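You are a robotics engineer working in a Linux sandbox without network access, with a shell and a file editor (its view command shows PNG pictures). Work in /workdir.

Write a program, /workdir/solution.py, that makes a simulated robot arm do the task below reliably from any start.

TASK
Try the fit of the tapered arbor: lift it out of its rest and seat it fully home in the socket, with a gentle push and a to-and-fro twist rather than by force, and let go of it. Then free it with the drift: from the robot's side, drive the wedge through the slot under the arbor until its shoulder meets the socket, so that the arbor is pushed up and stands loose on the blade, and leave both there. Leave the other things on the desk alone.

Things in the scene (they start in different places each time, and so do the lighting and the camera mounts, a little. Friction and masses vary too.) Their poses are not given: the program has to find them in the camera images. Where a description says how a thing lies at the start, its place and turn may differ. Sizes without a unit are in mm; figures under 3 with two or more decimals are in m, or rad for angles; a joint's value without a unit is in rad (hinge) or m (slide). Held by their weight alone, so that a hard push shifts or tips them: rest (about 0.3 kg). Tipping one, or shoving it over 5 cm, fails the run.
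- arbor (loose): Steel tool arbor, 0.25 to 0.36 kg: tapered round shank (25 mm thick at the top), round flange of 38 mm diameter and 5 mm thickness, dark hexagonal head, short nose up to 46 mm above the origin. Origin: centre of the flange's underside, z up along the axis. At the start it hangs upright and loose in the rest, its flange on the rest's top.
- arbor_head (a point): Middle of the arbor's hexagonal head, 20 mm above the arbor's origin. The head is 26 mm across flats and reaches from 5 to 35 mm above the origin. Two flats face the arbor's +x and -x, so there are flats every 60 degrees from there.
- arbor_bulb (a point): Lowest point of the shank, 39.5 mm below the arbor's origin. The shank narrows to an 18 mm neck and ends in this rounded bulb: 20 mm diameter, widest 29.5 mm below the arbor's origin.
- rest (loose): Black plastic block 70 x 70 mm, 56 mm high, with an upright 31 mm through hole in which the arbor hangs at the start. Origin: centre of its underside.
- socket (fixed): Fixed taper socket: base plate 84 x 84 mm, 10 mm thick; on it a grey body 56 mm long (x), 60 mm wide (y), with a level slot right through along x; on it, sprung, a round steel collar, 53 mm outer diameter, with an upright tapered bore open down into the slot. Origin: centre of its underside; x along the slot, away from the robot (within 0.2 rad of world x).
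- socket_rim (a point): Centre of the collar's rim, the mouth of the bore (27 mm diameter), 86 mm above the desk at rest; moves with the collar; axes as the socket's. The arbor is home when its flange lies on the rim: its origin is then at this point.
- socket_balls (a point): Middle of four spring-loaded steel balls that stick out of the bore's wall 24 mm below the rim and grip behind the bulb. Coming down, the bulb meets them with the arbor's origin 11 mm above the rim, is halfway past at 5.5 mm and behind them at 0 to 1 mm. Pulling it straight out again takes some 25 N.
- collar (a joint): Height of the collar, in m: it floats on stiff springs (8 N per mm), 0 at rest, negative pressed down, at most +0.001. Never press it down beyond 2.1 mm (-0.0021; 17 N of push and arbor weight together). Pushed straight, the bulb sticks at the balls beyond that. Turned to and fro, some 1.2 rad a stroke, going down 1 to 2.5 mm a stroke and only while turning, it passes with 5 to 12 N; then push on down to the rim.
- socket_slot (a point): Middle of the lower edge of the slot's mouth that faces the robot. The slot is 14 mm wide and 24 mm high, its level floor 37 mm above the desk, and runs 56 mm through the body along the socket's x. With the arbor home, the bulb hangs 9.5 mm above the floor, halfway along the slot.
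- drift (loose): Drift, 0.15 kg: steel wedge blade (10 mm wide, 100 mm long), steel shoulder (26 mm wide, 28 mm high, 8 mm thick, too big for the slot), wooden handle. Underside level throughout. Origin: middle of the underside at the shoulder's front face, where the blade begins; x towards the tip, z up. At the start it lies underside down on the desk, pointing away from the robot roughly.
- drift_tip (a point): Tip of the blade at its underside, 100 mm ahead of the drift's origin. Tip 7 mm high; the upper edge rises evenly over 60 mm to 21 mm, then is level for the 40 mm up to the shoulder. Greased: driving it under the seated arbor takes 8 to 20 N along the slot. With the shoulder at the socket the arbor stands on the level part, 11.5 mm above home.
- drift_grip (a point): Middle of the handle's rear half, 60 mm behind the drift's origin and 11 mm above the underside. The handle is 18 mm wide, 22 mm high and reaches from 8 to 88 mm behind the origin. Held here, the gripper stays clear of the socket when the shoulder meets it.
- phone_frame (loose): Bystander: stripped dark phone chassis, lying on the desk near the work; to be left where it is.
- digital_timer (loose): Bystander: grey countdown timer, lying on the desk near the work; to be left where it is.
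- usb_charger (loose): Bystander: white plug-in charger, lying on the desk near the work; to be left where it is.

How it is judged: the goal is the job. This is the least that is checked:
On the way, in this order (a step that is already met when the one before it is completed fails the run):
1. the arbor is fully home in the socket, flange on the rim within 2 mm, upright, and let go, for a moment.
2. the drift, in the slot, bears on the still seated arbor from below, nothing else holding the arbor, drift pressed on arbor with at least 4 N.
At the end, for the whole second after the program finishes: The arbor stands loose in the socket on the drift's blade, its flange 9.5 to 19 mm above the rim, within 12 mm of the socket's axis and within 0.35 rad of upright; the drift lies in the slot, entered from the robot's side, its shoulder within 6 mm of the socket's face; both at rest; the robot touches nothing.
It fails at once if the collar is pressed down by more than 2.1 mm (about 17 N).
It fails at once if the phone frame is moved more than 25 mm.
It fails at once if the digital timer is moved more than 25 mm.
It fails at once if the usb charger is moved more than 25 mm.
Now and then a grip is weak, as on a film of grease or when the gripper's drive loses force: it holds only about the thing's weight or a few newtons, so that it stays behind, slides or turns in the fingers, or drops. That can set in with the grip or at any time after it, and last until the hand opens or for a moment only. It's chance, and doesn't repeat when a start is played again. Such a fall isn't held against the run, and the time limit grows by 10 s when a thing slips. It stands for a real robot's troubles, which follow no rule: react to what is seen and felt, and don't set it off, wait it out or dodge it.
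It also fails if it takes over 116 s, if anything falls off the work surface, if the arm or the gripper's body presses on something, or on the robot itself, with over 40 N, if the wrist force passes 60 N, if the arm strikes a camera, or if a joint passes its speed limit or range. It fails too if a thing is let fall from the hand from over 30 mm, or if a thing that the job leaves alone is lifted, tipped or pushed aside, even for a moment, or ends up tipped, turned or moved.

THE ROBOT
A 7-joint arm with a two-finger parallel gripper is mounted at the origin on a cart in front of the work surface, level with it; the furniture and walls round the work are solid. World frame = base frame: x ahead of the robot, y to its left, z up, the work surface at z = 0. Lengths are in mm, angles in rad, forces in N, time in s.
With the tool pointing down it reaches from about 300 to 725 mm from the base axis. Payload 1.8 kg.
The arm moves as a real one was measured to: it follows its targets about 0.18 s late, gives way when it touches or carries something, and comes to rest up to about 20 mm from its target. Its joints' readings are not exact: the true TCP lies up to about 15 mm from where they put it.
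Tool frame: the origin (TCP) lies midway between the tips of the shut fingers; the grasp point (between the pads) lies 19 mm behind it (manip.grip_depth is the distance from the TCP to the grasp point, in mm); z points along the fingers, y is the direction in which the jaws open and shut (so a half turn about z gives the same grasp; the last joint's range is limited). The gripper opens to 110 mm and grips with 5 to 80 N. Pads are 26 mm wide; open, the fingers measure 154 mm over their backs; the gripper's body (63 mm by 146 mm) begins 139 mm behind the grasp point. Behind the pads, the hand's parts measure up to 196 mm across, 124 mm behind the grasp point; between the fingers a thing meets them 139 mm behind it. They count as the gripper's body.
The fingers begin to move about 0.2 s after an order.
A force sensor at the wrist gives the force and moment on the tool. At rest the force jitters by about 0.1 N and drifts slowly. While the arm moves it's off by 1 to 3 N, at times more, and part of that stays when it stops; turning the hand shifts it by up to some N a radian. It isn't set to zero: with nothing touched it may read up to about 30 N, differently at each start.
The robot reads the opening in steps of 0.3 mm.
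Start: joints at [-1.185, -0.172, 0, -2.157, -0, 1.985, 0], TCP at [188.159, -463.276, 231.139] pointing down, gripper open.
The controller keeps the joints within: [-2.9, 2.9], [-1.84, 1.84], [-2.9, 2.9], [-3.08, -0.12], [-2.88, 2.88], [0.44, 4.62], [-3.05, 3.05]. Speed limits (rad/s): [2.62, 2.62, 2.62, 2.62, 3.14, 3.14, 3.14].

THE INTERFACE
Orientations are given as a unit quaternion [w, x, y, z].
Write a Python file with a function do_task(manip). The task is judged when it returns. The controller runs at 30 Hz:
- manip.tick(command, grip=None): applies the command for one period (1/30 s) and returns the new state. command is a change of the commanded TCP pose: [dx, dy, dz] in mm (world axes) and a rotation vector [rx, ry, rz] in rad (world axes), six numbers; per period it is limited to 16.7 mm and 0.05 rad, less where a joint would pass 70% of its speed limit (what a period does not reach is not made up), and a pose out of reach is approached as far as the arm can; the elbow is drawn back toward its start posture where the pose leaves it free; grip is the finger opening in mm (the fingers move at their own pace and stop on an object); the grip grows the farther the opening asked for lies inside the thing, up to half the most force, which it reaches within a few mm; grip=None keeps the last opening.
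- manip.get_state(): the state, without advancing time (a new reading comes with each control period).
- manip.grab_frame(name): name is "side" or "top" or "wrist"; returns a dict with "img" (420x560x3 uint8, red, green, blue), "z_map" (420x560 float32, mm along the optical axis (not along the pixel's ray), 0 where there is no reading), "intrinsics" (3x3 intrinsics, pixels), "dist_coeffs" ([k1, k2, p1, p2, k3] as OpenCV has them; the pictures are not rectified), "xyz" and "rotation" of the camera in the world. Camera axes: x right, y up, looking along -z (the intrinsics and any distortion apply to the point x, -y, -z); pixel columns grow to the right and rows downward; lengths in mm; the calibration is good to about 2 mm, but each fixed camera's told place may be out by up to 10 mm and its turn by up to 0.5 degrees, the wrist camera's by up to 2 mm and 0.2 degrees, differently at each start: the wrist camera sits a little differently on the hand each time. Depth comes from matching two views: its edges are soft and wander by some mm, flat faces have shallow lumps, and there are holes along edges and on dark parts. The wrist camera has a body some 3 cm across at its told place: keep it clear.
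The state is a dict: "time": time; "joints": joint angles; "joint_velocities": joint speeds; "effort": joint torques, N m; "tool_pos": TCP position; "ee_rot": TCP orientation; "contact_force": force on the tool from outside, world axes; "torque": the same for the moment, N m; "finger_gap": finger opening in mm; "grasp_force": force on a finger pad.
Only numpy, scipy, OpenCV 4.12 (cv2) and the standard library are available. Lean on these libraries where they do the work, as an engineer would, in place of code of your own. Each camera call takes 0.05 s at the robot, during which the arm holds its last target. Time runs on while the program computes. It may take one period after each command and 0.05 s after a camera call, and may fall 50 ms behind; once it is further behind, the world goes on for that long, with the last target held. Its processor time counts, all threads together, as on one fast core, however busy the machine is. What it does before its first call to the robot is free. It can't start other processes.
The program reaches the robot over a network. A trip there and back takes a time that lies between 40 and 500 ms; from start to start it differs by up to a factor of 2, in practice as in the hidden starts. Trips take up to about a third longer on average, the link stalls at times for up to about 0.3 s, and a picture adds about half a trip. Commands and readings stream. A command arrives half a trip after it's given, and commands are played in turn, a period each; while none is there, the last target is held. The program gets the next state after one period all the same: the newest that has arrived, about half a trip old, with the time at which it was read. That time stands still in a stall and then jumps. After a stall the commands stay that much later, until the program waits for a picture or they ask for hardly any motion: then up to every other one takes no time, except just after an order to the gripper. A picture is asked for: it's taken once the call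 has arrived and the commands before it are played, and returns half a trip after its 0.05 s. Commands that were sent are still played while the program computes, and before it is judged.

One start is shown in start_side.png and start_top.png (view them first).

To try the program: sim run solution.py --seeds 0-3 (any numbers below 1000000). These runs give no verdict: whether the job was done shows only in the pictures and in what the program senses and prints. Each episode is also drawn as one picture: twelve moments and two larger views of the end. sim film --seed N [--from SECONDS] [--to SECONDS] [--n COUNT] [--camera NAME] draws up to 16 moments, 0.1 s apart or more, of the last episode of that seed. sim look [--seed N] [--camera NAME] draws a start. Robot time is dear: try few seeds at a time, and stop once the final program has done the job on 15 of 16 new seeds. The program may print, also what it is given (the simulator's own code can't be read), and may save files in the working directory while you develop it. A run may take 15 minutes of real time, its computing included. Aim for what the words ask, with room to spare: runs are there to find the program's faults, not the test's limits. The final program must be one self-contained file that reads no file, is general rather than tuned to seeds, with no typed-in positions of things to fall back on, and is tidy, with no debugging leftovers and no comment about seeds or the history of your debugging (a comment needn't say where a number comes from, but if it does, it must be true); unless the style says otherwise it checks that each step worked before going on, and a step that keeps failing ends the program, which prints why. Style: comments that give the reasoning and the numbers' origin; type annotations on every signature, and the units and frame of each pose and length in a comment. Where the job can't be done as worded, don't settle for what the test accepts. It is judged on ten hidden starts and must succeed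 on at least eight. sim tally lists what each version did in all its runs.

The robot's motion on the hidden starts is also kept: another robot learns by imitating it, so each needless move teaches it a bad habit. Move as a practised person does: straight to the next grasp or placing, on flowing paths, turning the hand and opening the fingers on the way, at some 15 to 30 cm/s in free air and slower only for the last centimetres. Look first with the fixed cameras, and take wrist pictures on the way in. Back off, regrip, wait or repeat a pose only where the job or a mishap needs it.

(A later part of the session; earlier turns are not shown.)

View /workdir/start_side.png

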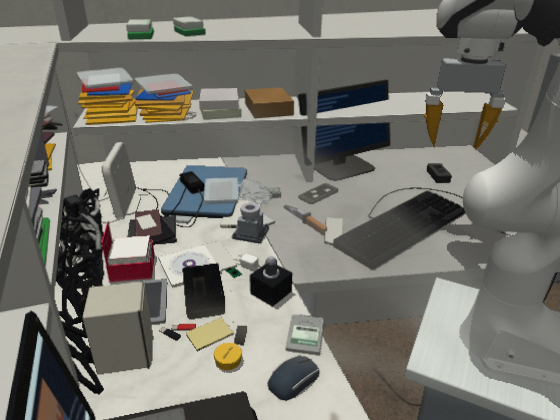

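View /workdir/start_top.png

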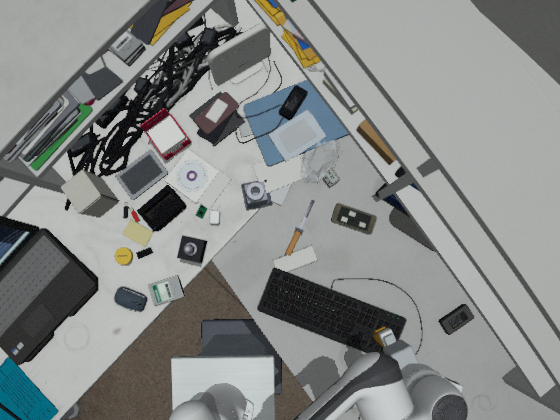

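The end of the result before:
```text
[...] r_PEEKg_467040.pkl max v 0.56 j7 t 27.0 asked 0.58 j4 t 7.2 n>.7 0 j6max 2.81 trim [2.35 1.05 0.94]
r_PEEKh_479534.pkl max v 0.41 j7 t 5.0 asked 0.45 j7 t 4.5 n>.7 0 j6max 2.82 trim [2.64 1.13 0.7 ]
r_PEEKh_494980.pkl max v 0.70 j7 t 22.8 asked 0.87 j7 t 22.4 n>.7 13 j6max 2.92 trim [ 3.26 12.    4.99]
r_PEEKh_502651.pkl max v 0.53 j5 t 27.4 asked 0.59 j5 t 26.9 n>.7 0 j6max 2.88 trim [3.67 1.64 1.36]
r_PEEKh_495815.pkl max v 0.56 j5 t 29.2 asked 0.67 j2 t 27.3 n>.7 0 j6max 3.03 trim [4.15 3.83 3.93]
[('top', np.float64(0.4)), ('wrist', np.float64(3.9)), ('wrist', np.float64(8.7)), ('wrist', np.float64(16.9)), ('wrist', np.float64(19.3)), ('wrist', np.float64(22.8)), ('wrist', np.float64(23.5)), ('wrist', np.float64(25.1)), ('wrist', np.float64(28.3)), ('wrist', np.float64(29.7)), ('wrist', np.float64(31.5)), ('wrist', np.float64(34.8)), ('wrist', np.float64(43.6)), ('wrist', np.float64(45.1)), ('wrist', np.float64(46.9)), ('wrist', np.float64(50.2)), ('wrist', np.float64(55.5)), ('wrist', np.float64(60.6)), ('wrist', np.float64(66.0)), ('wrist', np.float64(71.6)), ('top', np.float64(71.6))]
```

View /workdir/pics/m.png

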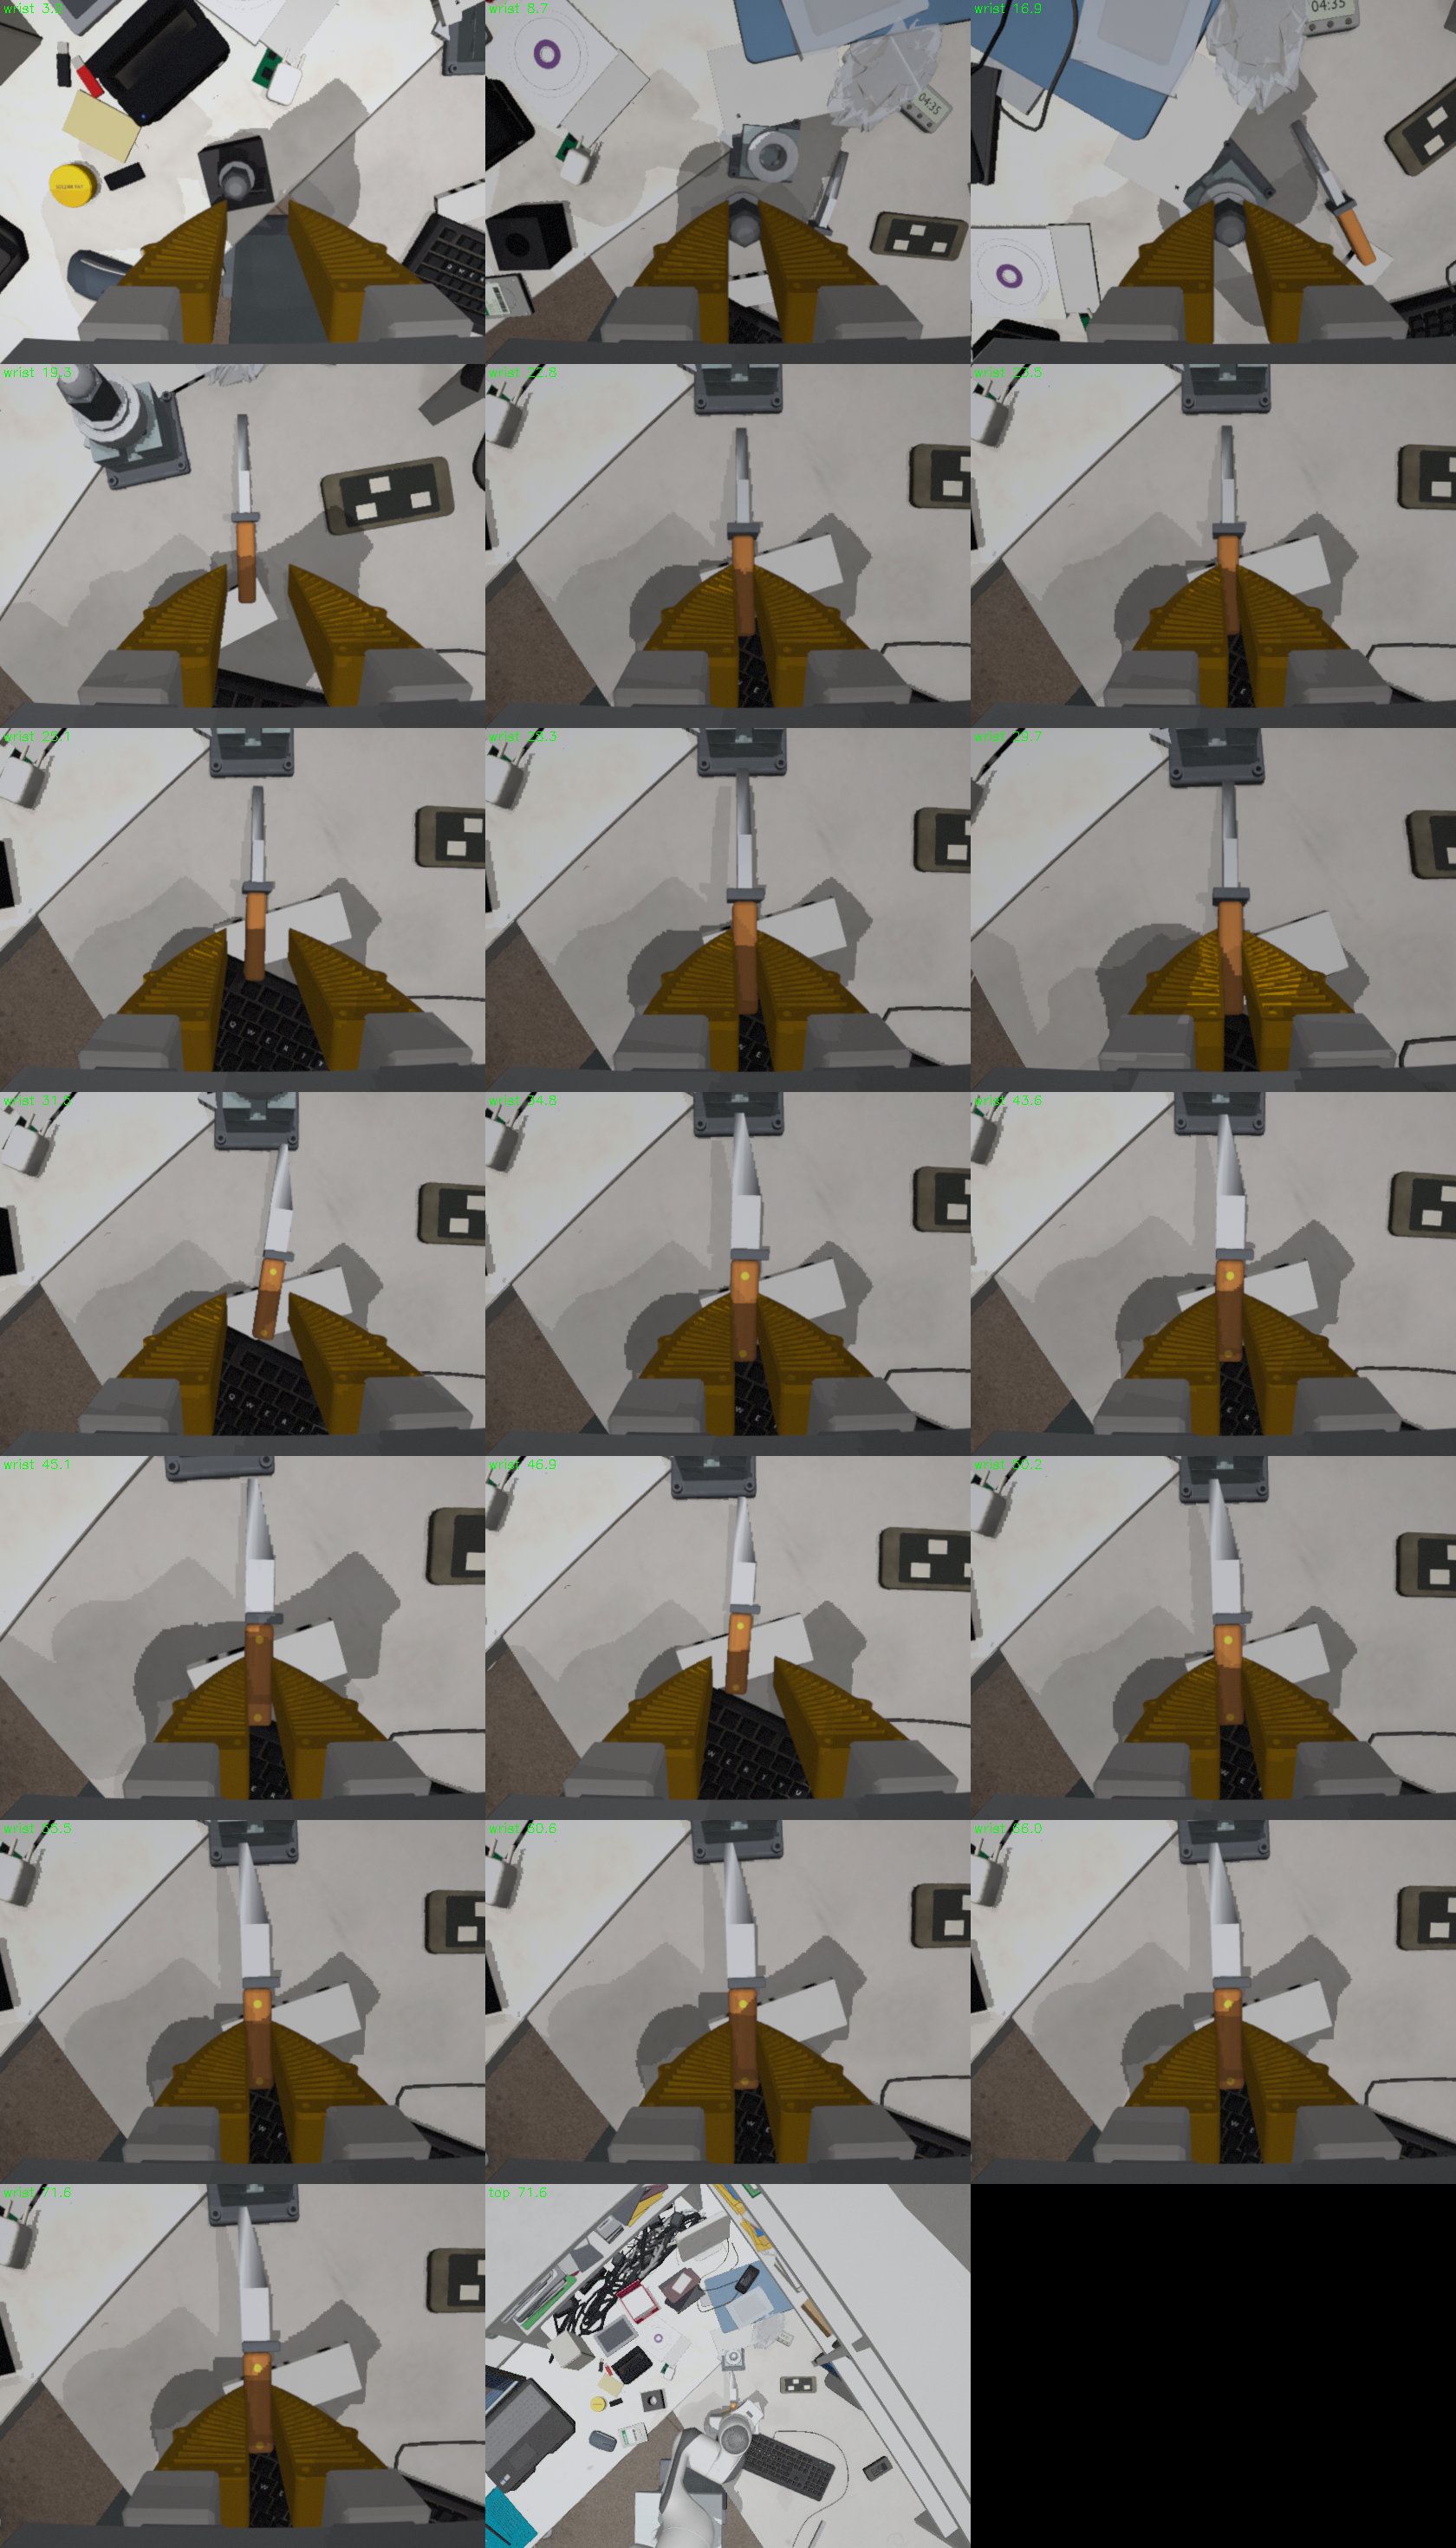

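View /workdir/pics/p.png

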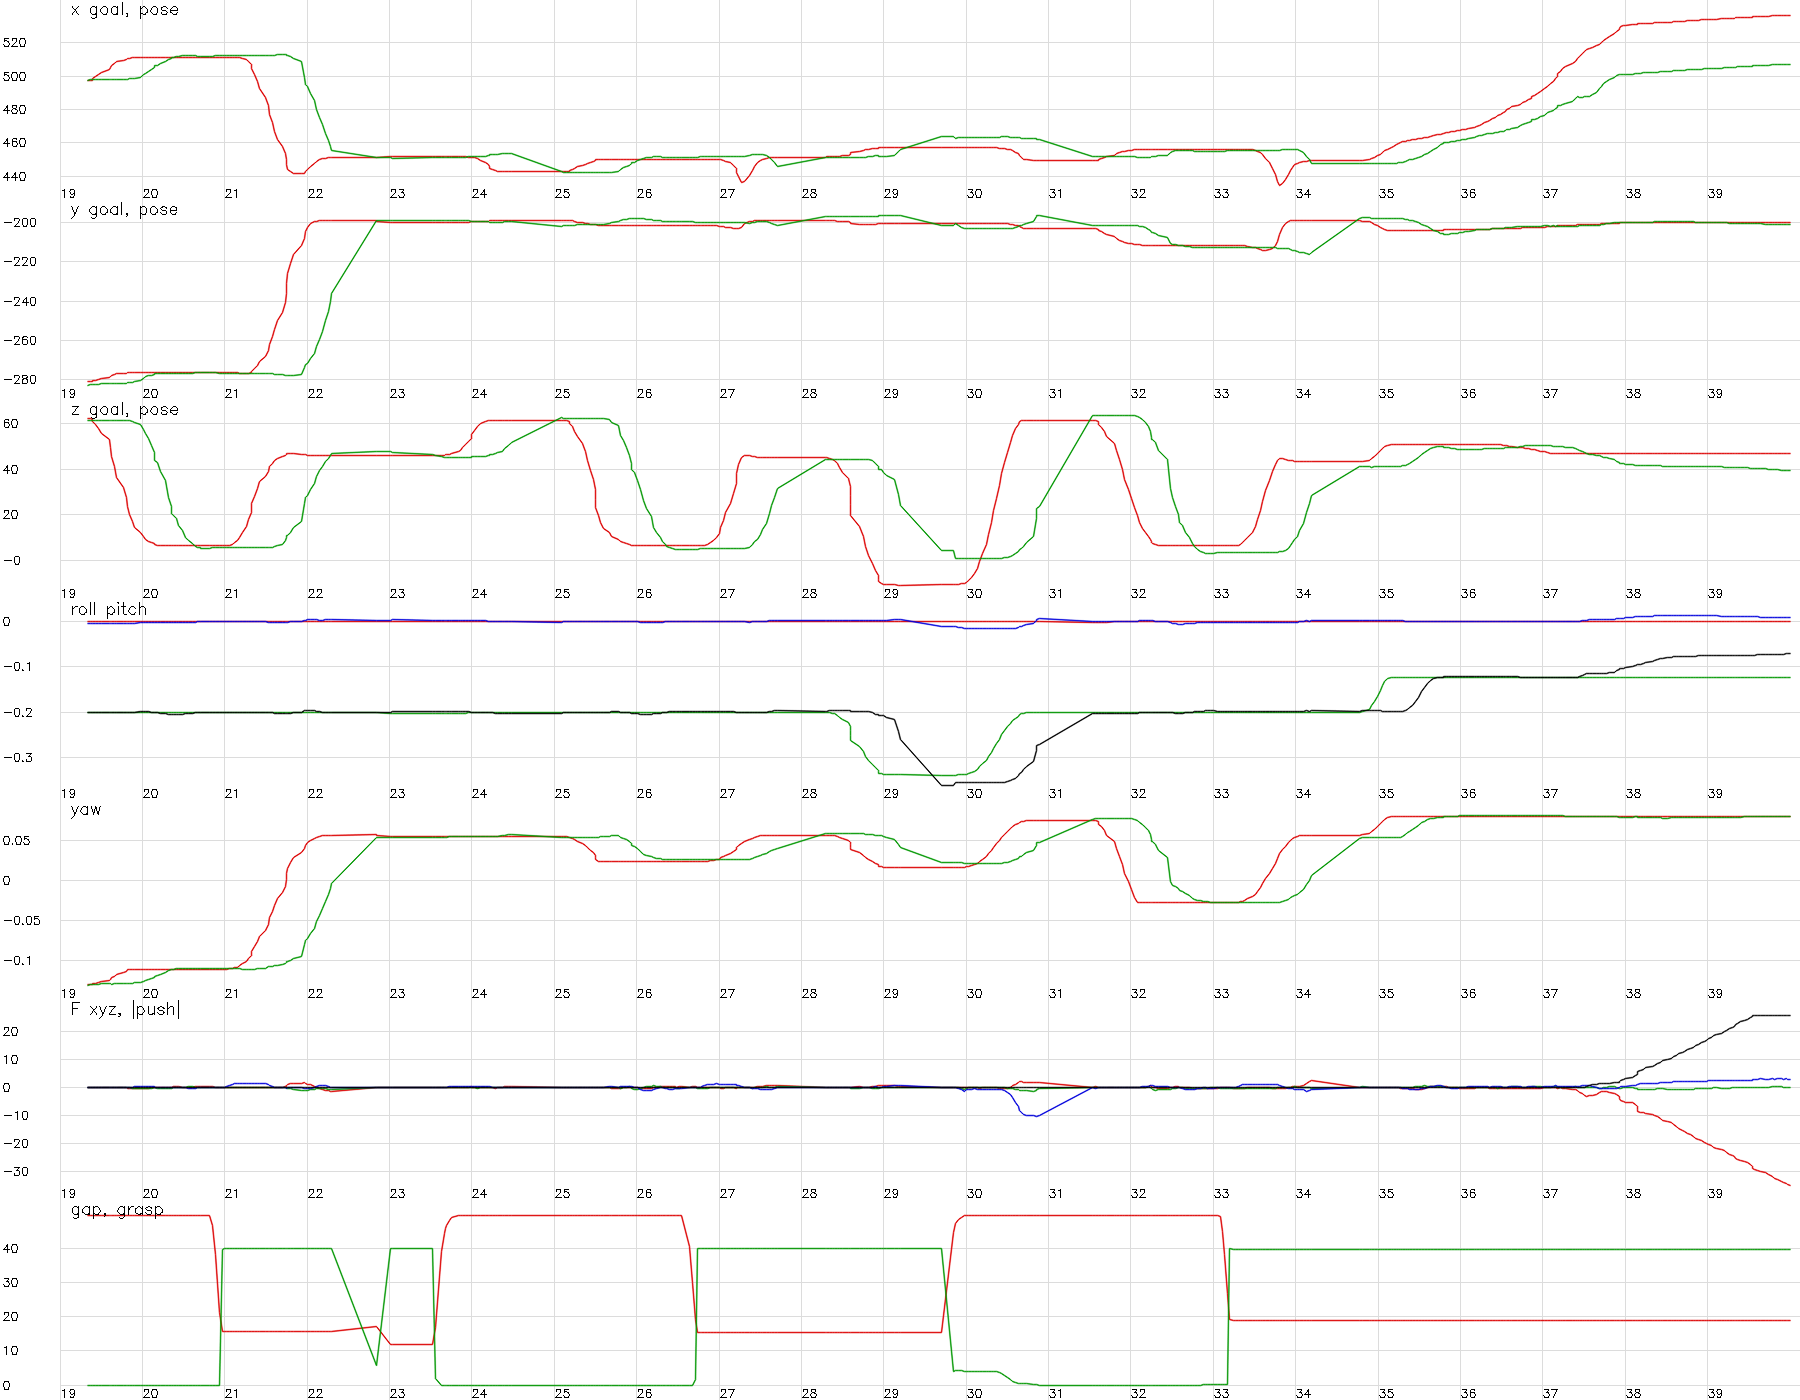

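```bash
cd /workdir && cat > dev/t9.py <<'E'
from lib import *
log,fr=pickle.load(open('data/r_PEEKh_495815.pkl','rb'));V=lambda k:view(fr[k][2],log[min(fr[k][1],len(log)-1)]['joints'])
ims=[]
for k in (5,8,11):
    v=V(k);held=S.HANDLE_GRASP.inverse();s=S.measure_held_drift(v,held);print(k,v.hand.p,s and s.minus(held))
    e=v.hand@held
    p=v.near(e.at([30,0,0]),100,3,v.hand.p[2]+60).astype(float);l=e.local(p);l=l[np.abs(l[:,1])<3.5]
    im=np.full((380,1140,3),255,np.uint8)
    for x,y,z in l: cv2.circle(im,(int(400+x*5),int(150-z*5+60)),1,(0,0,0))
    xs=np.arange(0,101);cv2.polylines(im,[np.c_[400+xs*5,210-S.blade_top(xs)*5].astype(np.int32)],False,(0,160,0))
    if s: q=e.local((v.hand@s).at(np.c_[xs,xs*0,S.blade_top(xs)]));cv2.polylines(im,[np.c_[400+q[:,0]*5,210-q[:,2]*5].astype(np.int32)],False,(0,0,255))
    ims.append(np.hstack([im,draw(v,[(S.BLADE_EDGES,v.hand@s)] if s else [],e.at([40,0,10]),110)]))
sheet(ims,'pics/m.png',1)
E
python dev/t9.py
```

View /workdir/pics/m.png

```text
5 [ 450.36 -200.48   48.46] [-9.77  0.6  15.05 -0.   -0.26  0.  ]
8 [ 449.52 -197.89   46.11] [ -2.67   0.6  -13.62   0.    -0.13  -0.01]
11 [ 447.33 -200.     42.87] [ 3.88 -4.13  1.66 -0.    0.11  0.03]
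```

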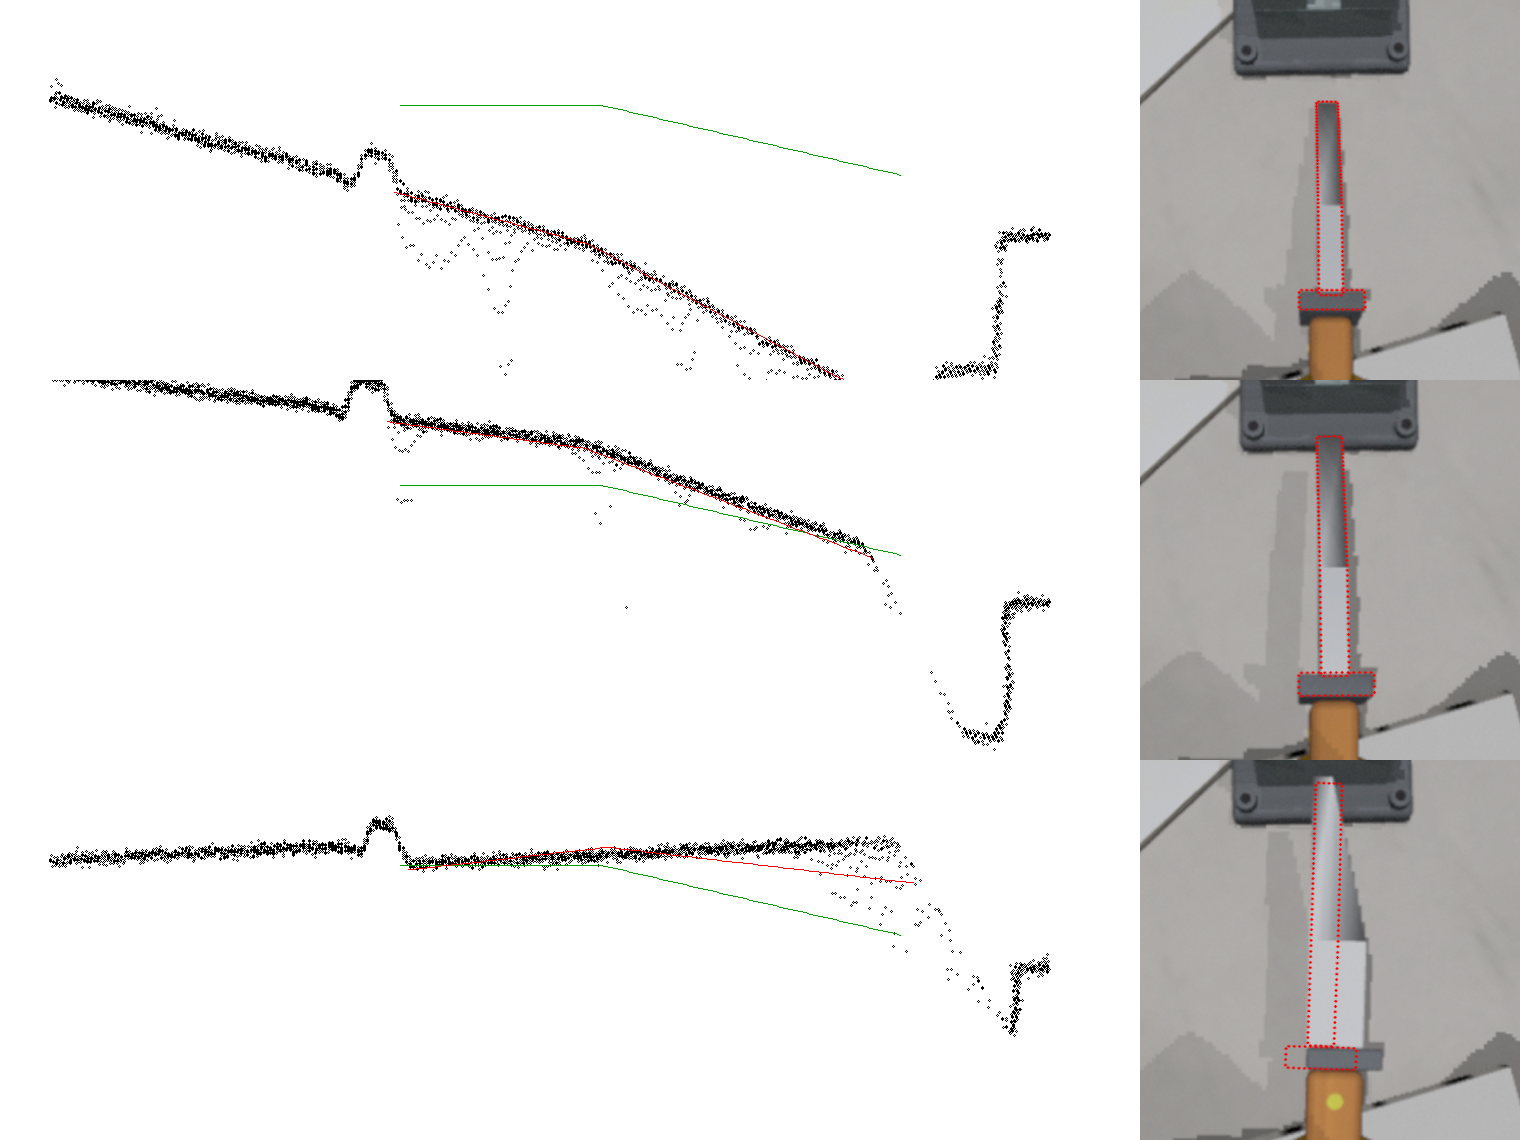

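```bash
cd /workdir && cp -r src src_bak && python - <<'E'
import re
def sub(fn, old, new):
    s=open(fn).read(); assert s.count(old)==1,(fn,old[:50],s.count(old)); open(fn,'w').write(s.replace(old,new))
b,c,d='src/b_arm.py','src/c_see.py','src/d_task.py'
sub(b,'''TRIM_LIMIT =''','''JOINT_STEPS = 0.62 * DT * np.repeat([2.62, 3.14], [4, 3])  # rad a period, under its 70% of the speed limits
TRIM_LIMIT =''')
sub(b,'''        change = goal.plus(offset + self._trim).minus(self._command)
        change[:3] *= min(1.0, 16.0 / max(np.linalg.norm(change[:3]), 1e-9))
        change[3:] *= min(1.0, 0.049 / max(np.linalg.norm(change[3:]), 1e-9))
''','''        # What the controller cuts off a command is lost unreported, so stay inside all its limits.
        change = goal.plus(offset + self._trim).minus(self._command)
        change /= max(1.0, np.linalg.norm(change[:3]) / 16, np.linalg.norm(change[3:]) / 0.049,
                      *np.abs(inverse @ (change / TO_MM)) / JOINT_STEPS)
''')
sub(c,'''    """Rough world pose of the drift on the desk, from its handle: an orange bar 80 by 18 mm.

    Within a distance (mm) of an expected world position (mm), a partly hidden handle will do.
    """
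    x, y, z = np.moveaxis(view.points, -1, 0)
    in_reach = (z > -12) & (z < 40) & (np.hypot(x, y) > 250) & (np.hypot(x, y) < 750)
''','''    """Rough world pose of the drift, taken as level on the desk, from its handle: an orange bar 80 by 18 mm.

    Within a distance (mm) of an expected world position (mm), a partly hidden or raised handle will do.
    """
    x, y, z = np.moveaxis(view.points, -1, 0)
    ceiling = 40 if expected is None else SLOT_FLOOR + 30
    in_reach = (z > -12) & (z < ceiling) & (np.hypot(x, y) > 250) & (np.hypot(x, y) < 750)
''')
sub(c,'''        flat = (view.camera.p + rays * ((20 - view.camera.p[2]) / rays[:, 2:]))[:, :2]
''','''        top = max(20.0, np.median(points[:, 2]))
        flat = (view.camera.p + rays * ((top - view.camera.p[2]) / rays[:, 2:]))[:, :2]
''')
sub(c,'''    """World pose of the drift that lies level near a guessed world pose."""
    edges''','''    """World pose of the drift that lies near a guessed world pose, which is level on the desk."""
    # After a slip it may lie in the slot, or with one end on something: the handle's top tells.
    x, y, z = guess.local(view.points[view.orange()]).T
    top = (np.abs(y) < 5) & (x > -75) & (x < -14)
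    if top.sum() > 150 and np.median(z[top]) > HANDLE_HEIGHT + 4:
        slope, height = np.polyfit(x[top], z[top] - HANDLE_HEIGHT, 1)
        guess = guess @ Pose(UP * height + [HANDLE_HEIGHT * slope, 0, 0], turn([0, -np.arctan(slope), 0]))
    edges''')
sub(c,'HANDLE_WIDTH / 2, 22)','HANDLE_WIDTH / 2, HANDLE_HEIGHT)')
sub(c,'np.abs(z - 22) < 9','np.abs(z - HANDLE_HEIGHT) < 9')
sub('src/a_head.py','HANDLE_WIDTH = 18.0\n','HANDLE_WIDTH, HANDLE_HEIGHT = 18.0, 22.0\n')

# ---- arbor: set it back down when the grip fades over the rest
sub(d,'''def sight_arbor(''','''def set_back(arm: Arm, grasp: Pose) -> None:
    """Take a slipping thing back to where the hand took it (the TCP's world pose), while it is still felt."""
    end = grasp.shifted(UP * 1.5)
    above = np.r_[end.p[:2], max(end.p[2], arm.goal.p[2])]
    if arm.state["grasp_force"] > 0.5:
        arm.follow(curve(arm.goal, end, [above] * 3, speed=180, ramp=0.5, creep=(6, 35)), leaving=True,
                   stop=lambda: arm.state["grasp_force"] < 0.5 or arm.force[2] > 10)


def sight_arbor(''')
sub(d,'''        return not holding(arm, HEAD_WIDTH)

    # The picture is taken just''','''        return not holding(arm, HEAD_WIDTH)

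    def fading_over_rest() -> bool:
        # Once it is under way, the socket is the nearer place to put it.
        return not gripping(arm, HEAD_WIDTH) and np.linalg.norm((arm.goal.p - start.p)[:2]) < 4

    start = arm.goal
    # The picture is taken just''')
sub(d,'''        if not arm.follow(curve(arm.goal, lookout, via, ramp=0.8), leaving=True, stop=lost):
            return socket, None
''','''        path = curve(arm.goal, lookout, via, ramp=0.8)
        if not arm.follow(path, leaving=True, stop=lambda: lost() or fading_over_rest()):
            if not lost():
                set_back(arm, start)
            return socket, None
''')
sub(d,'''        nose = find_nose(view, view.hand.p, 16, max(view.hand.p[2], REST_TOP + NOSE - 8), view.hand.p[2] + NOSE + 10)
''','''        nose = find_nose(view, view.hand.p, 16, REST_TOP + NOSE - 8, RIM + NOSE + 25)
''')

# ---- drift
s=open(d).read()
i=s.index('def fetch_drift'); j=s.index('def drive(')
s=s[:i]+'''def fetch_drift(arm: Arm, drift: Pose, view: Optional[View]) -> tuple[Pose, Optional[Pose]]:
    """Take hold of the drift near a world pose; view is the wrist picture that gave that pose, if one did.

    Returns its measured world pose, and its pose in the tool frame if the fingers have it.
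    """
    def over_handle(hand: Pose) -> bool:
        # From farther off the handle's sides would show, or a finger would brush it on the way down.
        x, y, z = drift.local(hand.p) - HANDLE_GRASP.p
        return abs(x) < 35 and abs(y) < 12 + 0.3 * z and abs(wrap(hand.yaw - drift.yaw)) < 0.3

    for _ in range(3):
        if view is not None and over_handle(view.hand):
            break
        lookout = (drift @ HANDLE_GRASP).shifted([-8, 0, 55 if view is None else 75])
        # Straight up first, which takes the fingers off the arbor or off the desk.
        high = arm.goal.p[2] > RIM
        rise = UP * (80 if high else max(0.0, lookout.p[2] - arm.goal.p[2]))
        via = [arm.goal.p + rise] * 2 + [lookout.p + UP * 80 * high]
        arm.follow(curve(arm.goal, lookout, via, ramp=0.8), OPENING, leaving=True)
        view = arm.look()
        drift = spot_drift(view, drift.p, 120)
    drift = measure_drift(view, drift)
    reach_down(arm, drift @ HANDLE_GRASP)
    if not close_on(arm, HANDLE_WIDTH):
        return drift, None
    print("drift", drift.p, drift.R[2, 0], arm.gap, arm.goal.minus(arm.pose)) #DEV
    arm.weight = DRIFT_WEIGHT
    return drift, Pose(arm.pose.local(drift.p) * [1, 0, 1], HANDLE_GRASP.inverse().R)


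def carry_to_slot(arm: Arm, held: Pose, slot: Pose) -> bool:
    """Bring the tip of the drift, held (tool frame), in front of the slot (world pose); False if the grip fades.

    It stays at the slot's height, so a drift that pivots in the fingers only rests its tip on the desk.
    """
    tip = arm.goal @ held @ TIP
    depth, side, height = slot.local(tip.p)
    if abs(side) < 12 and height > -6 and depth > -30:  # in the slot or against its mouth: straight back
        via, speed = [], 80
    else:  # up first, which lifts the handle over the clutter behind it
        via, speed = [tip.p + UP * 45] * 2 + [slot.at([-50, 0.55 * side, 6]), slot.at([-38, 0, 4])], 220
    path = [pose @ (held @ TIP).inverse() for pose in curve(tip, slot @ BEFORE_SLOT, via, speed)]
    return arm.follow(path, leaving=True, stop=lambda: not gripping(arm, HANDLE_WIDTH))


'''+s[j:]
i=s.index('def present_drift'); j=s.index('def do_task')
s=s[:i]+'''def present_drift(arm: Arm, held: Pose, socket: Pose, spot: Pose) -> Pose:
    """Carry the drift, held (tool frame), to the socket and drive it in; returns the socket's pose as last measured.

    If it slips on the way it is laid back at spot, where it is known to lie flat. Both are world poses.
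    """
    if under_arbor(arm.goal @ held, socket @ SLOT):
        drive(arm, held, socket @ SLOT, 0.0)
        return socket
    # After a blocked try the aim moves aside, in case the picture misleads the same way again.
    for aim in (0.0, 0.0, 1.3, -1.3):
        if not carry_to_slot(arm, held, socket @ SLOT):
            break
        view = arm.look()
        seen = measure_held_drift(view, held)
        print("held", seen and seen.minus(held) * [1, 1, 1, 1e3, 1e3, 1e3]) #DEV
        if seen is None or not gripping(arm, HANDLE_WIDTH) or abs((HANDLE_GRASP @ seen).R[2, 0]) > 0.12:
            break
        if arm.gap > HANDLE_WIDTH:  # a firm grip squeezes the pads to 2 mm less than the handle's width
            set_back(arm, spot @ HANDLE_GRASP)
            let_go(arm)
            raise Failure("the drift has rolled on to its side")
        old = socket #DEV
        held, socket = seen, measure_mouth(view, socket)
        print("mouth", socket.minus(old)) #DEV
        home = drive(arm, held, socket @ SLOT, aim)
        if home or (under_arbor(arm.pose @ held, socket @ SLOT) and not gripping(arm, HANDLE_WIDTH)):
            return socket
        print("The drift has not gone in.")
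    else:
        raise Failure("the drift does not go through the slot")
    print("The drift is slipping in the fingers.")
    set_back(arm, spot @ HANDLE_GRASP)
    return socket


def free_arbor(arm: Arm, socket: Pose, drift: Pose) -> None:
    """Drive the drift, which lies near a world pose, through the socket (world pose), and leave it there."""
    spot, view = None, None
    for _ in range(5):
        drift, held = fetch_drift(arm, drift, view)
        spot = spot or drift
        if held is not None:
            socket = present_drift(arm, held, socket, spot)
        view = let_go(arm)
        slot, rim = socket @ SLOT, socket.at([0, 0, RIM])
        gap = shoulder_gap(view, slot)
        if gap is not None and gap < 4:
            break
        print("The drift needs a new grip.")
        try:
            drift = spot_drift(view, view.hand.p, 300)
        except Failure:  # then the fingers hide it
            below = view.hand @ HANDLE_GRASP.inverse()
            drift, view = upright(below.p * [1, 1, 0], below.yaw), None
    else:
        raise Failure("the drift could not be driven home in five grips")

    nose = find_nose(view, rim, 26, RIM + NOSE + 8.5, RIM + NOSE + 25)
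    # Up and back along the fingers, well clear of handle and arbor.
    away = arm.goal.shifted(slot.R @ [-20, 0, 70])
    arm.follow(curve(arm.goal, away, [arm.goal.p + UP * 40], speed=180, ramp=0.6), leaving=True)
    if nose is None:
        raise Failure("the drift is home, but the arbor is not seen standing on it")
    print(f"Done: the arbor stands {nose[2] - NOSE - rim[2]:.1f} mm above home, "
          f"the shoulder {gap:.1f} mm from the socket.")


'''+s[j:]
s=s.replace('''def drive(arm''','''def under_arbor(drift: Pose, slot: Pose) -> bool:
    """Whether the blade reaches under the bulb, which then keeps the drift from tipping out (world poses)."""
    depth, side, height = slot.local((drift @ TIP).p)
    return depth > MOUTH + 12 and abs(side) < 12 and abs(height) < 12


def drive(arm''')
open(d,'w').write(s)
sub(d,'''        if home or stuck > 1.2 or not holding(arm, HANDLE_WIDTH):
            break
''','''        # Once the slot carries the tip, even a weak grip can drive it: the fingers then push on the shoulder.
        if home or stuck > 1.2 or not (holding if lead > 10 else gripping)(arm, HANDLE_WIDTH):
            break
''')
sub(d,'depth, across, _ = slot.local((arm.pose @ held @ TIP).p)','depth, across = slot.local((arm.pose @ held @ TIP).p)[:2]')
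sub(d,'print("entry", across, _)','print("entry", across)')
E
cat > dev/t10.py <<'E'
from lib import *
import io,contextlib
ims=[]
for fn in sorted(glob.glob('data/r_*.pkl'),key=os.path.getmtime)[2:]:
    log,fr=pickle.load(open(fn,'rb'));q=np.array([l['joints'] for l in log]);print(fn[5:],'j4max %.2f'%q[:,3].max(),'rmax %.0f'%max(np.hypot(*l['cmd'][0][:2]) for l in log))
    for n,i,f in fr:
        l=log[min(i,len(log)-1)]
        if n!='wrist' or l['goal'][0][2]>70 or abs(l['goal'][1][0,2])<.1: continue
        v=view(f,l['joints'])
        try: g=S.spot_drift(v,v.hand.p,300)
        except S.Failure: print('   t %.1f none'%l['time']);continue
        m=S.measure_drift(v,g);print('   t %.1f gap %.0f'%(l['time'],l['finger_gap']),'hand in drift',m.local(v.hand.p),'z %.1f slope %.2f'%(m.p[2],m.R[2,0]),'fit moved',m.minus(g)[[0,1,5]])
E
python dev/t10.py
```

```text
r_c_498397.pkl j4max -1.64 rmax 680
   t 18.2 gap 50 hand in drift [-56.84   0.17  63.73] z 0.0 slope 0.00 fit moved [ 1.74  0.25 -0.01]
   t 21.6 gap 16 hand in drift [-37.87   0.56   2.59] z 25.1 slope -0.51 fit moved [-11.97  -2.7   -0.06]
   t 27.4 gap 19 hand in drift [-38.18   1.3    2.98] z 23.6 slope -0.38 fit moved [-9.07 -1.47 -0.01]
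r_c_496844.pkl j4max -1.66 rmax 678
   t 19.0 gap 50 hand in drift [-65.86  10.81  64.54] z 0.0 slope 0.00 fit moved [ 1.9  -0.21 -0.01]
   t 23.1 gap 16 hand in drift [-42.81   0.8    3.37] z 38.0 slope -0.11 fit moved [-1.49 -1.82 -0.04]
   t 28.9 gap 19 hand in drift [-42.24  -0.52   2.96] z 33.7 slope -0.10 fit moved [-1.1  -0.74 -0.06]
r_c_493833.pkl j4max -1.68 rmax 671
   t 18.2 gap 50 hand in drift [-64.1   13.07  64.74] z 0.0 slope 0.00 fit moved [ 1.91 -0.24 -0.  ]
   t 21.9 gap 16 hand in drift [-43.84  -1.54   4.34] z 40.5 slope -0.03 fit moved [ 0.75 -1.03 -0.05]
   t 27.5 gap 16 hand in drift [-44.24  -1.85   4.84] z 36.1 slope -0.01 fit moved [ 2.03 -1.17 -0.06]
   t 29.9 gap 20 hand in drift [-43.07  -1.98   6.63] z 34.8 slope 0.02 fit moved [ 1.89 -0.76 -0.06]
   t 32.3 gap 16 hand in drift [-37.67   0.14   6.01] z 12.2 slope -0.59 fit moved [-15.02  -5.27  -0.02]
r_c_483612.pkl j4max -1.75 rmax 656
   t 19.9 gap 50 hand in drift [-41.83  11.12  66.51] z 0.0 slope 0.00 fit moved [ 2.45 -0.15 -0.02]
   t 23.5 gap 15 hand in drift [-38.06   0.62   3.67] z 24.2 slope -0.52 fit moved [-12.76  -0.02  -0.05]
   t 29.4 gap 17 hand in drift [-44.     0.08   3.76] z 35.8 slope -0.02 fit moved [ 0.97 -1.41 -0.05]
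r_d_472519.pkl j4max -1.67 rmax 675
   t 18.4 gap 50 hand in drift [-59.51   3.51  65.54] z 0.0 slope 0.00 fit moved [ 1.54 -0.61 -0.  ]
   t 22.7 gap 16 hand in drift [-40.43   0.91   4.2 ] z 33.5 slope -0.25 fit moved [-5.74 -2.13 -0.07]
   t 28.2 gap 16 hand in drift [-42.17   0.     4.65] z 33.3 slope -0.11 fit moved [-1.97 -1.39 -0.06]
r_d_471303.pkl j4max -1.90 rmax 622
   t 18.6 gap 50 hand in drift [-53.88   0.4   65.12] z 0.0 slope 0.00 fit moved [ 0.23  0.14 -0.  ]
   t 23.0 gap 16 hand in drift [-46.13  -0.54   4.64] z 41.2 slope -0.04 fit moved [ 1.02 -1.14 -0.04]
   t 29.0 gap 23 hand in drift [-44.95  -0.8    3.67] z 34.7 slope -0.06 fit moved [ 0.   -0.92 -0.04]
r_d_478531.pkl j4max -1.75 rmax 658
   t 20.1 gap 50 hand in drift [-55.65   3.53  63.14] z 0.0 slope 0.00 fit moved [2.12 0.2  0.  ]
   t 24.4 gap 15 hand in drift [-38.76   0.65   2.17] z 27.6 slope -0.45 fit moved [-10.86  -1.86  -0.07]
   t 30.6 gap 17 hand in drift [-38.66   1.3    0.94] z 28.3 slope -0.28 fit moved [-5.95 -1.39 -0.04]
r_d_494148.pkl j4max -1.62 rmax 684
   t 18.8 gap 50 hand in drift [-52.6    4.18  64.85] z 0.0 slope 0.00 fit moved [ 1.42 -0.1  -0.  ]
   t 21.7 gap 8 hand in drift [-51.86  57.61  42.43] z 0.0 slope 0.00 fit moved [ 0.8  -2.55 -0.07]
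   t 23.1 gap 50 hand in drift [-63.66  84.27  61.15] z 0.0 slope 0.00 fit moved [ 1.68 -2.05 -0.04]
   t 24.8 gap 50 hand in drift [-52.62   1.57  61.73] z 0.0 slope 0.00 fit moved [ 1.65 -0.11  0.  ]
   t 28.9 gap 15 hand in drift [-44.24   0.33   4.36] z 37.3 slope -0.15 fit moved [-2.24 -1.6  -0.04]
   t 34.5 gap 15 hand in drift [-45.79  -0.85   5.3 ] z 35.8 slope -0.01 fit moved [ 0.96 -1.12 -0.04]
r_d_472653.pkl j4max -1.54 rmax 701
   t 17.6 gap 50 hand in drift [-45.86  12.82  64.21] z 0.0 slope 0.00 fit moved [ 2.27 -0.71 -0.01]
   t 21.2 gap 16 hand in drift [-44.42   0.85   5.65] z 42.1 slope -0.01 fit moved [ 1.91 -1.06 -0.05]
   t 26.8 gap 16 hand in drift [-43.24   0.15   5.13] z 35.5 slope -0.04 fit moved [ 0.46 -0.8  -0.06]
r_d_485434.pkl j4max -1.68 rmax 672
   t 19.3 gap 50 hand in drift [-53.79   9.82  64.49] z 0.0 slope 0.00 fit moved [ 1.14  0.   -0.  ]
   t 23.1 gap 16 hand in drift [-43.42  -1.51   4.22] z 36.6 slope -0.13 fit moved [-2.97 -0.88 -0.05]
   t 29.6 gap 21 hand in drift [-44.76  -1.58   4.8 ] z 35.5 slope -0.03 fit moved [-0.02 -1.67 -0.05]
r_PEEKe_475002.pkl j4max -1.81 rmax 617
r_PEEKe_496220.pkl j4max -1.73 rmax 638
r_PEEKe_471256.pkl j4max -1.95 rmax 584
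r_PEEKe_471678.pkl j4max -1.71 rmax 667
   t 18.3 gap 50 hand in drift [-54.69  16.2   67.14] z 0.0 slope 0.00 fit moved [ 1.63 -0.26 -0.01]
   t 22.2 gap 16 hand in drift [-47.06   0.99  11.43] z 8.6 slope -0.73 fit moved [-20.09  -7.09  -0.07]
   t 27.7 gap 17 hand in drift [-45.4    0.23   5.18] z 35.7 slope -0.04 fit moved [ 0.94 -1.23 -0.06]
r_f_475002.pkl j4max -1.67 rmax 673
   t 49.7 gap 50 hand in drift [-57.78   5.73  64.19] z 0.0 slope 0.00 fit moved [ 2.21  0.07 -0.01]
   t 53.8 gap 16 hand in drift [-39.06   0.18   6.18] z 22.3 slope -0.54 fit moved [-13.95  -1.09  -0.06]
   t 59.8 gap 16 hand in drift [-39.59  -0.45   4.29] z 28.4 slope -0.25 fit moved [-5.99 -1.22 -0.07]
r_f_496220.pkl j4max -1.58 rmax 691
   t 49.5 gap 50 hand in drift [-50.06   2.78  65.17] z 0.0 slope 0.00 fit moved [1.79 0.53 0.  ]
   t 53.6 gap 15 hand in drift [-44.23   1.75  18.62] z 2.3 slope -0.83 fit moved [-33.82  -0.44  -0.03]
   t 59.4 gap 15 hand in drift [-49.41   1.62  18.27] z -7.5 slope -0.82 fit moved [-29.54  -1.54  -0.05]
r_f_471256.pkl j4max -1.77 rmax 652
   t 49.4 gap 50 hand in drift [-68.5   -3.59  65.35] z 0.0 slope 0.00 fit moved [2.01 0.02 0.  ]
   t 53.1 gap 16 hand in drift [-43.05   0.9    8.58] z 13.5 slope -0.65 fit moved [-17.11   0.39  -0.07]
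   t 59.2 gap 21 hand in drift [-40.27   1.04   3.49] z 29.1 slope -0.25 fit moved [-5.27 -0.8  -0.05]
r_PEEKg_490887.pkl j4max -1.61 rmax 687
   t 19.1 gap 50 hand in drift [-68.03   0.14  63.29] z 0.0 slope 0.00 fit moved [ 1.81 -0.13  0.  ]
   t 22.9 gap 17 hand in drift [-44.27  -0.45   4.9 ] z 39.4 slope -0.04 fit moved [ 1.23 -0.85 -0.04]
   t 29.6 gap 48 hand in drift [-19.92  -0.86   3.95] z 39.9 slope 0.00 fit moved [ 0.67  0.87 -0.02]
r_PEEKg_478223.pkl j4max -1.52 rmax 703
   t 19.4 gap 50 hand in drift [-56.16   3.45  63.43] z 0.0 slope 0.00 fit moved [ 0.61  0.29 -0.  ]
   t 23.1 gap 16 hand in drift [-38.39  -1.86   5.13] z 21.2 slope -0.56 fit moved [-15.76   0.04  -0.07]
   t 30.4 gap 20 hand in drift [-19.17  -2.55   5.77] z 38.3 slope -0.03 fit moved [ 0.78  0.6  -0.03]
r_PEEKg_468138.pkl j4max -1.75 rmax 657
   t 19.5 gap 50 hand in drift [-52.77   4.62  64.88] z 0.0 slope 0.00 fit moved [ 2.02 -0.72 -0.01]
   t 24.7 none
   t 26.4 gap 50 hand in drift [-53.26  -1.46  62.48] z 0.0 slope 0.00 fit moved [ 1.93 -0.34 -0.  ]
   t 29.5 none
   t 31.2 gap 50 hand in drift [-54.73  -1.97  61.  ] z 0.0 slope 0.00 fit moved [ 1.77 -0.2   0.  ]
   t 35.3 gap 15 hand in drift [-44.42   0.81   8.4 ] z 12.8 slope -0.62 fit moved [-13.5   -0.71  -0.06]
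   t 41.4 gap 24 hand in drift [-44.01   0.76  16.81] z -3.5 slope -0.81 fit moved [-29.78   2.36  -0.03]
r_PEEKg_467040.pkl j4max -1.63 rmax 684
   t 24.1 gap 50 hand in drift [-66.52  -2.55  64.43] z 0.0 slope 0.00 fit moved [ 1.54  0.6  -0.01]
   t 27.6 gap 15 hand in drift [-41.79   1.4    8.04] z 14.7 slope -0.64 fit moved [-16.58  -3.57  -0.05]
   t 33.9 gap 18 hand in drift [-15.98  -0.99   4.18] z 40.2 slope 0.02 fit moved [ 0.1   0.76 -0.03]
r_PEEKh_479534.pkl j4max -1.68 rmax 673
   t 19.6 gap 50 hand in drift [-48.18   5.81  63.99] z 0.0 slope 0.00 fit moved [ 0.85 -0.04 -0.  ]
   t 23.7 gap 15 hand in drift [-39.69  -0.86   7.71] z 22.9 slope -0.41 fit moved [-10.38  -0.27  -0.05]
   t 31.7 none
   t 32.7 gap 50 hand in drift [ 7.29 24.68 27.65] z 38.6 slope -0.92 fit moved [-48.    24.8    0.05]
r_PEEKh_494980.pkl j4max -1.67 rmax 674
   t 18.2 gap 50 hand in drift [-46.48   7.01  63.75] z 0.0 slope 0.00 fit moved [ 0.94  0.12 -0.  ]
   t 21.6 gap 18 hand in drift [-42.12   1.21   8.31] z 26.3 slope -0.30 fit moved [-6.25 -2.39 -0.07]
   t 23.6 none
   t 25.3 gap 50 hand in drift [-46.16  17.08  66.02] z 0.0 slope 0.00 fit moved [ 1.63 -0.11 -0.01]
   t 28.7 gap 16 hand in drift [-41.89  -0.06   4.29] z 40.6 slope -0.04 fit moved [-0.45 -1.42 -0.06]
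   t 33.9 gap 16 hand in drift [-80.83 -16.4   57.41] z -43.1 slope -0.95 fit moved [-55.18  36.6    0.  ]
   t 38.9 gap 16 hand in drift [-37.65   1.38   3.87] z 37.5 slope -0.24 fit moved [-4.59 -1.57 -0.02]
   t 43.9 gap 16 hand in drift [-70.66   2.6    1.8 ] z 110.6 slope 0.85 fit moved [33.37 -3.06  0.02]
   t 49.5 gap 16 hand in drift [-42.93  -0.02   4.89] z 45.1 slope 0.02 fit moved [ 1.77 -1.11 -0.05]
r_PEEKh_502651.pkl j4max -1.75 rmax 656
   t 20.3 gap 50 hand in drift [-61.73 -12.08  64.81] z 0.0 slope 0.00 fit moved [ 2.13  0.16 -0.01]
   t 24.1 gap 18 hand in drift [-43.5    1.13  10.29] z 24.6 slope -0.28 fit moved [-4.44 -2.69 -0.06]
   t 26.3 none
   t 28.1 gap 50 hand in drift [-52.22   0.69  62.96] z 0.0 slope 0.00 fit moved [ 1.92  0.06 -0.01]
   t 31.9 gap 15 hand in drift [-46.55   0.45   9.01] z 4.7 slope -0.74 fit moved [-21.19  -3.13  -0.05]
   t 38.0 gap 15 hand in drift [-48.99   0.81  11.27] z -4.3 slope -0.77 fit moved [-22.97  -3.77  -0.05]
r_PEEKh_495815.pkl j4max -1.64 rmax 682
   t 19.3 gap 50 hand in drift [-57.02  -8.02  64.11] z 0.0 slope 0.00 fit moved [ 1.85 -0.26 -0.  ]
   t 22.8 gap 17 hand in drift [-43.59   1.22  13.64] z 21.8 slope -0.32 fit moved [-4.8  -3.46 -0.07]
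   t 23.5 gap 12 hand in drift [-51.49   0.54  21.6 ] z -6.5 slope -0.77 fit moved [-26.11  -5.12  -0.05]
   t 25.1 gap 50 hand in drift [-53.54  -0.56  44.07] z 11.5 slope -0.12 fit moved [-0.72 -0.52 -0.01]
   t 28.3 none
   t 29.7 none
   t 31.5 gap 50 hand in drift [-48.9   11.24  62.07] z 0.0 slope 0.00 fit moved [1.2  2.88 0.04]
   t 34.8 gap 19 hand in drift [-46.15   0.43   4.8 ] z 38.8 slope 0.01 fit moved [ 1.55  0.51 -0.01]
   t 43.6 gap 19 hand in drift [-74.29 -15.6   47.52] z -33.6 slope -0.94 fit moved [-51.82  35.02   0.01]
   t 46.9 gap 50 hand in drift [-56.14  -2.5   62.58] z 0.0 slope 0.00 fit moved [ 1.51 -3.05 -0.05]
   t 50.2 gap 19 hand in drift [-46.05   0.06   6.63] z 40.5 slope 0.02 fit moved [1.5  1.14 0.  ]
   t 55.5 gap 19 hand in drift [-44.51 -13.39  34.81] z 0.2 slope -0.93 fit moved [-58.6    5.57  -0.03]
```

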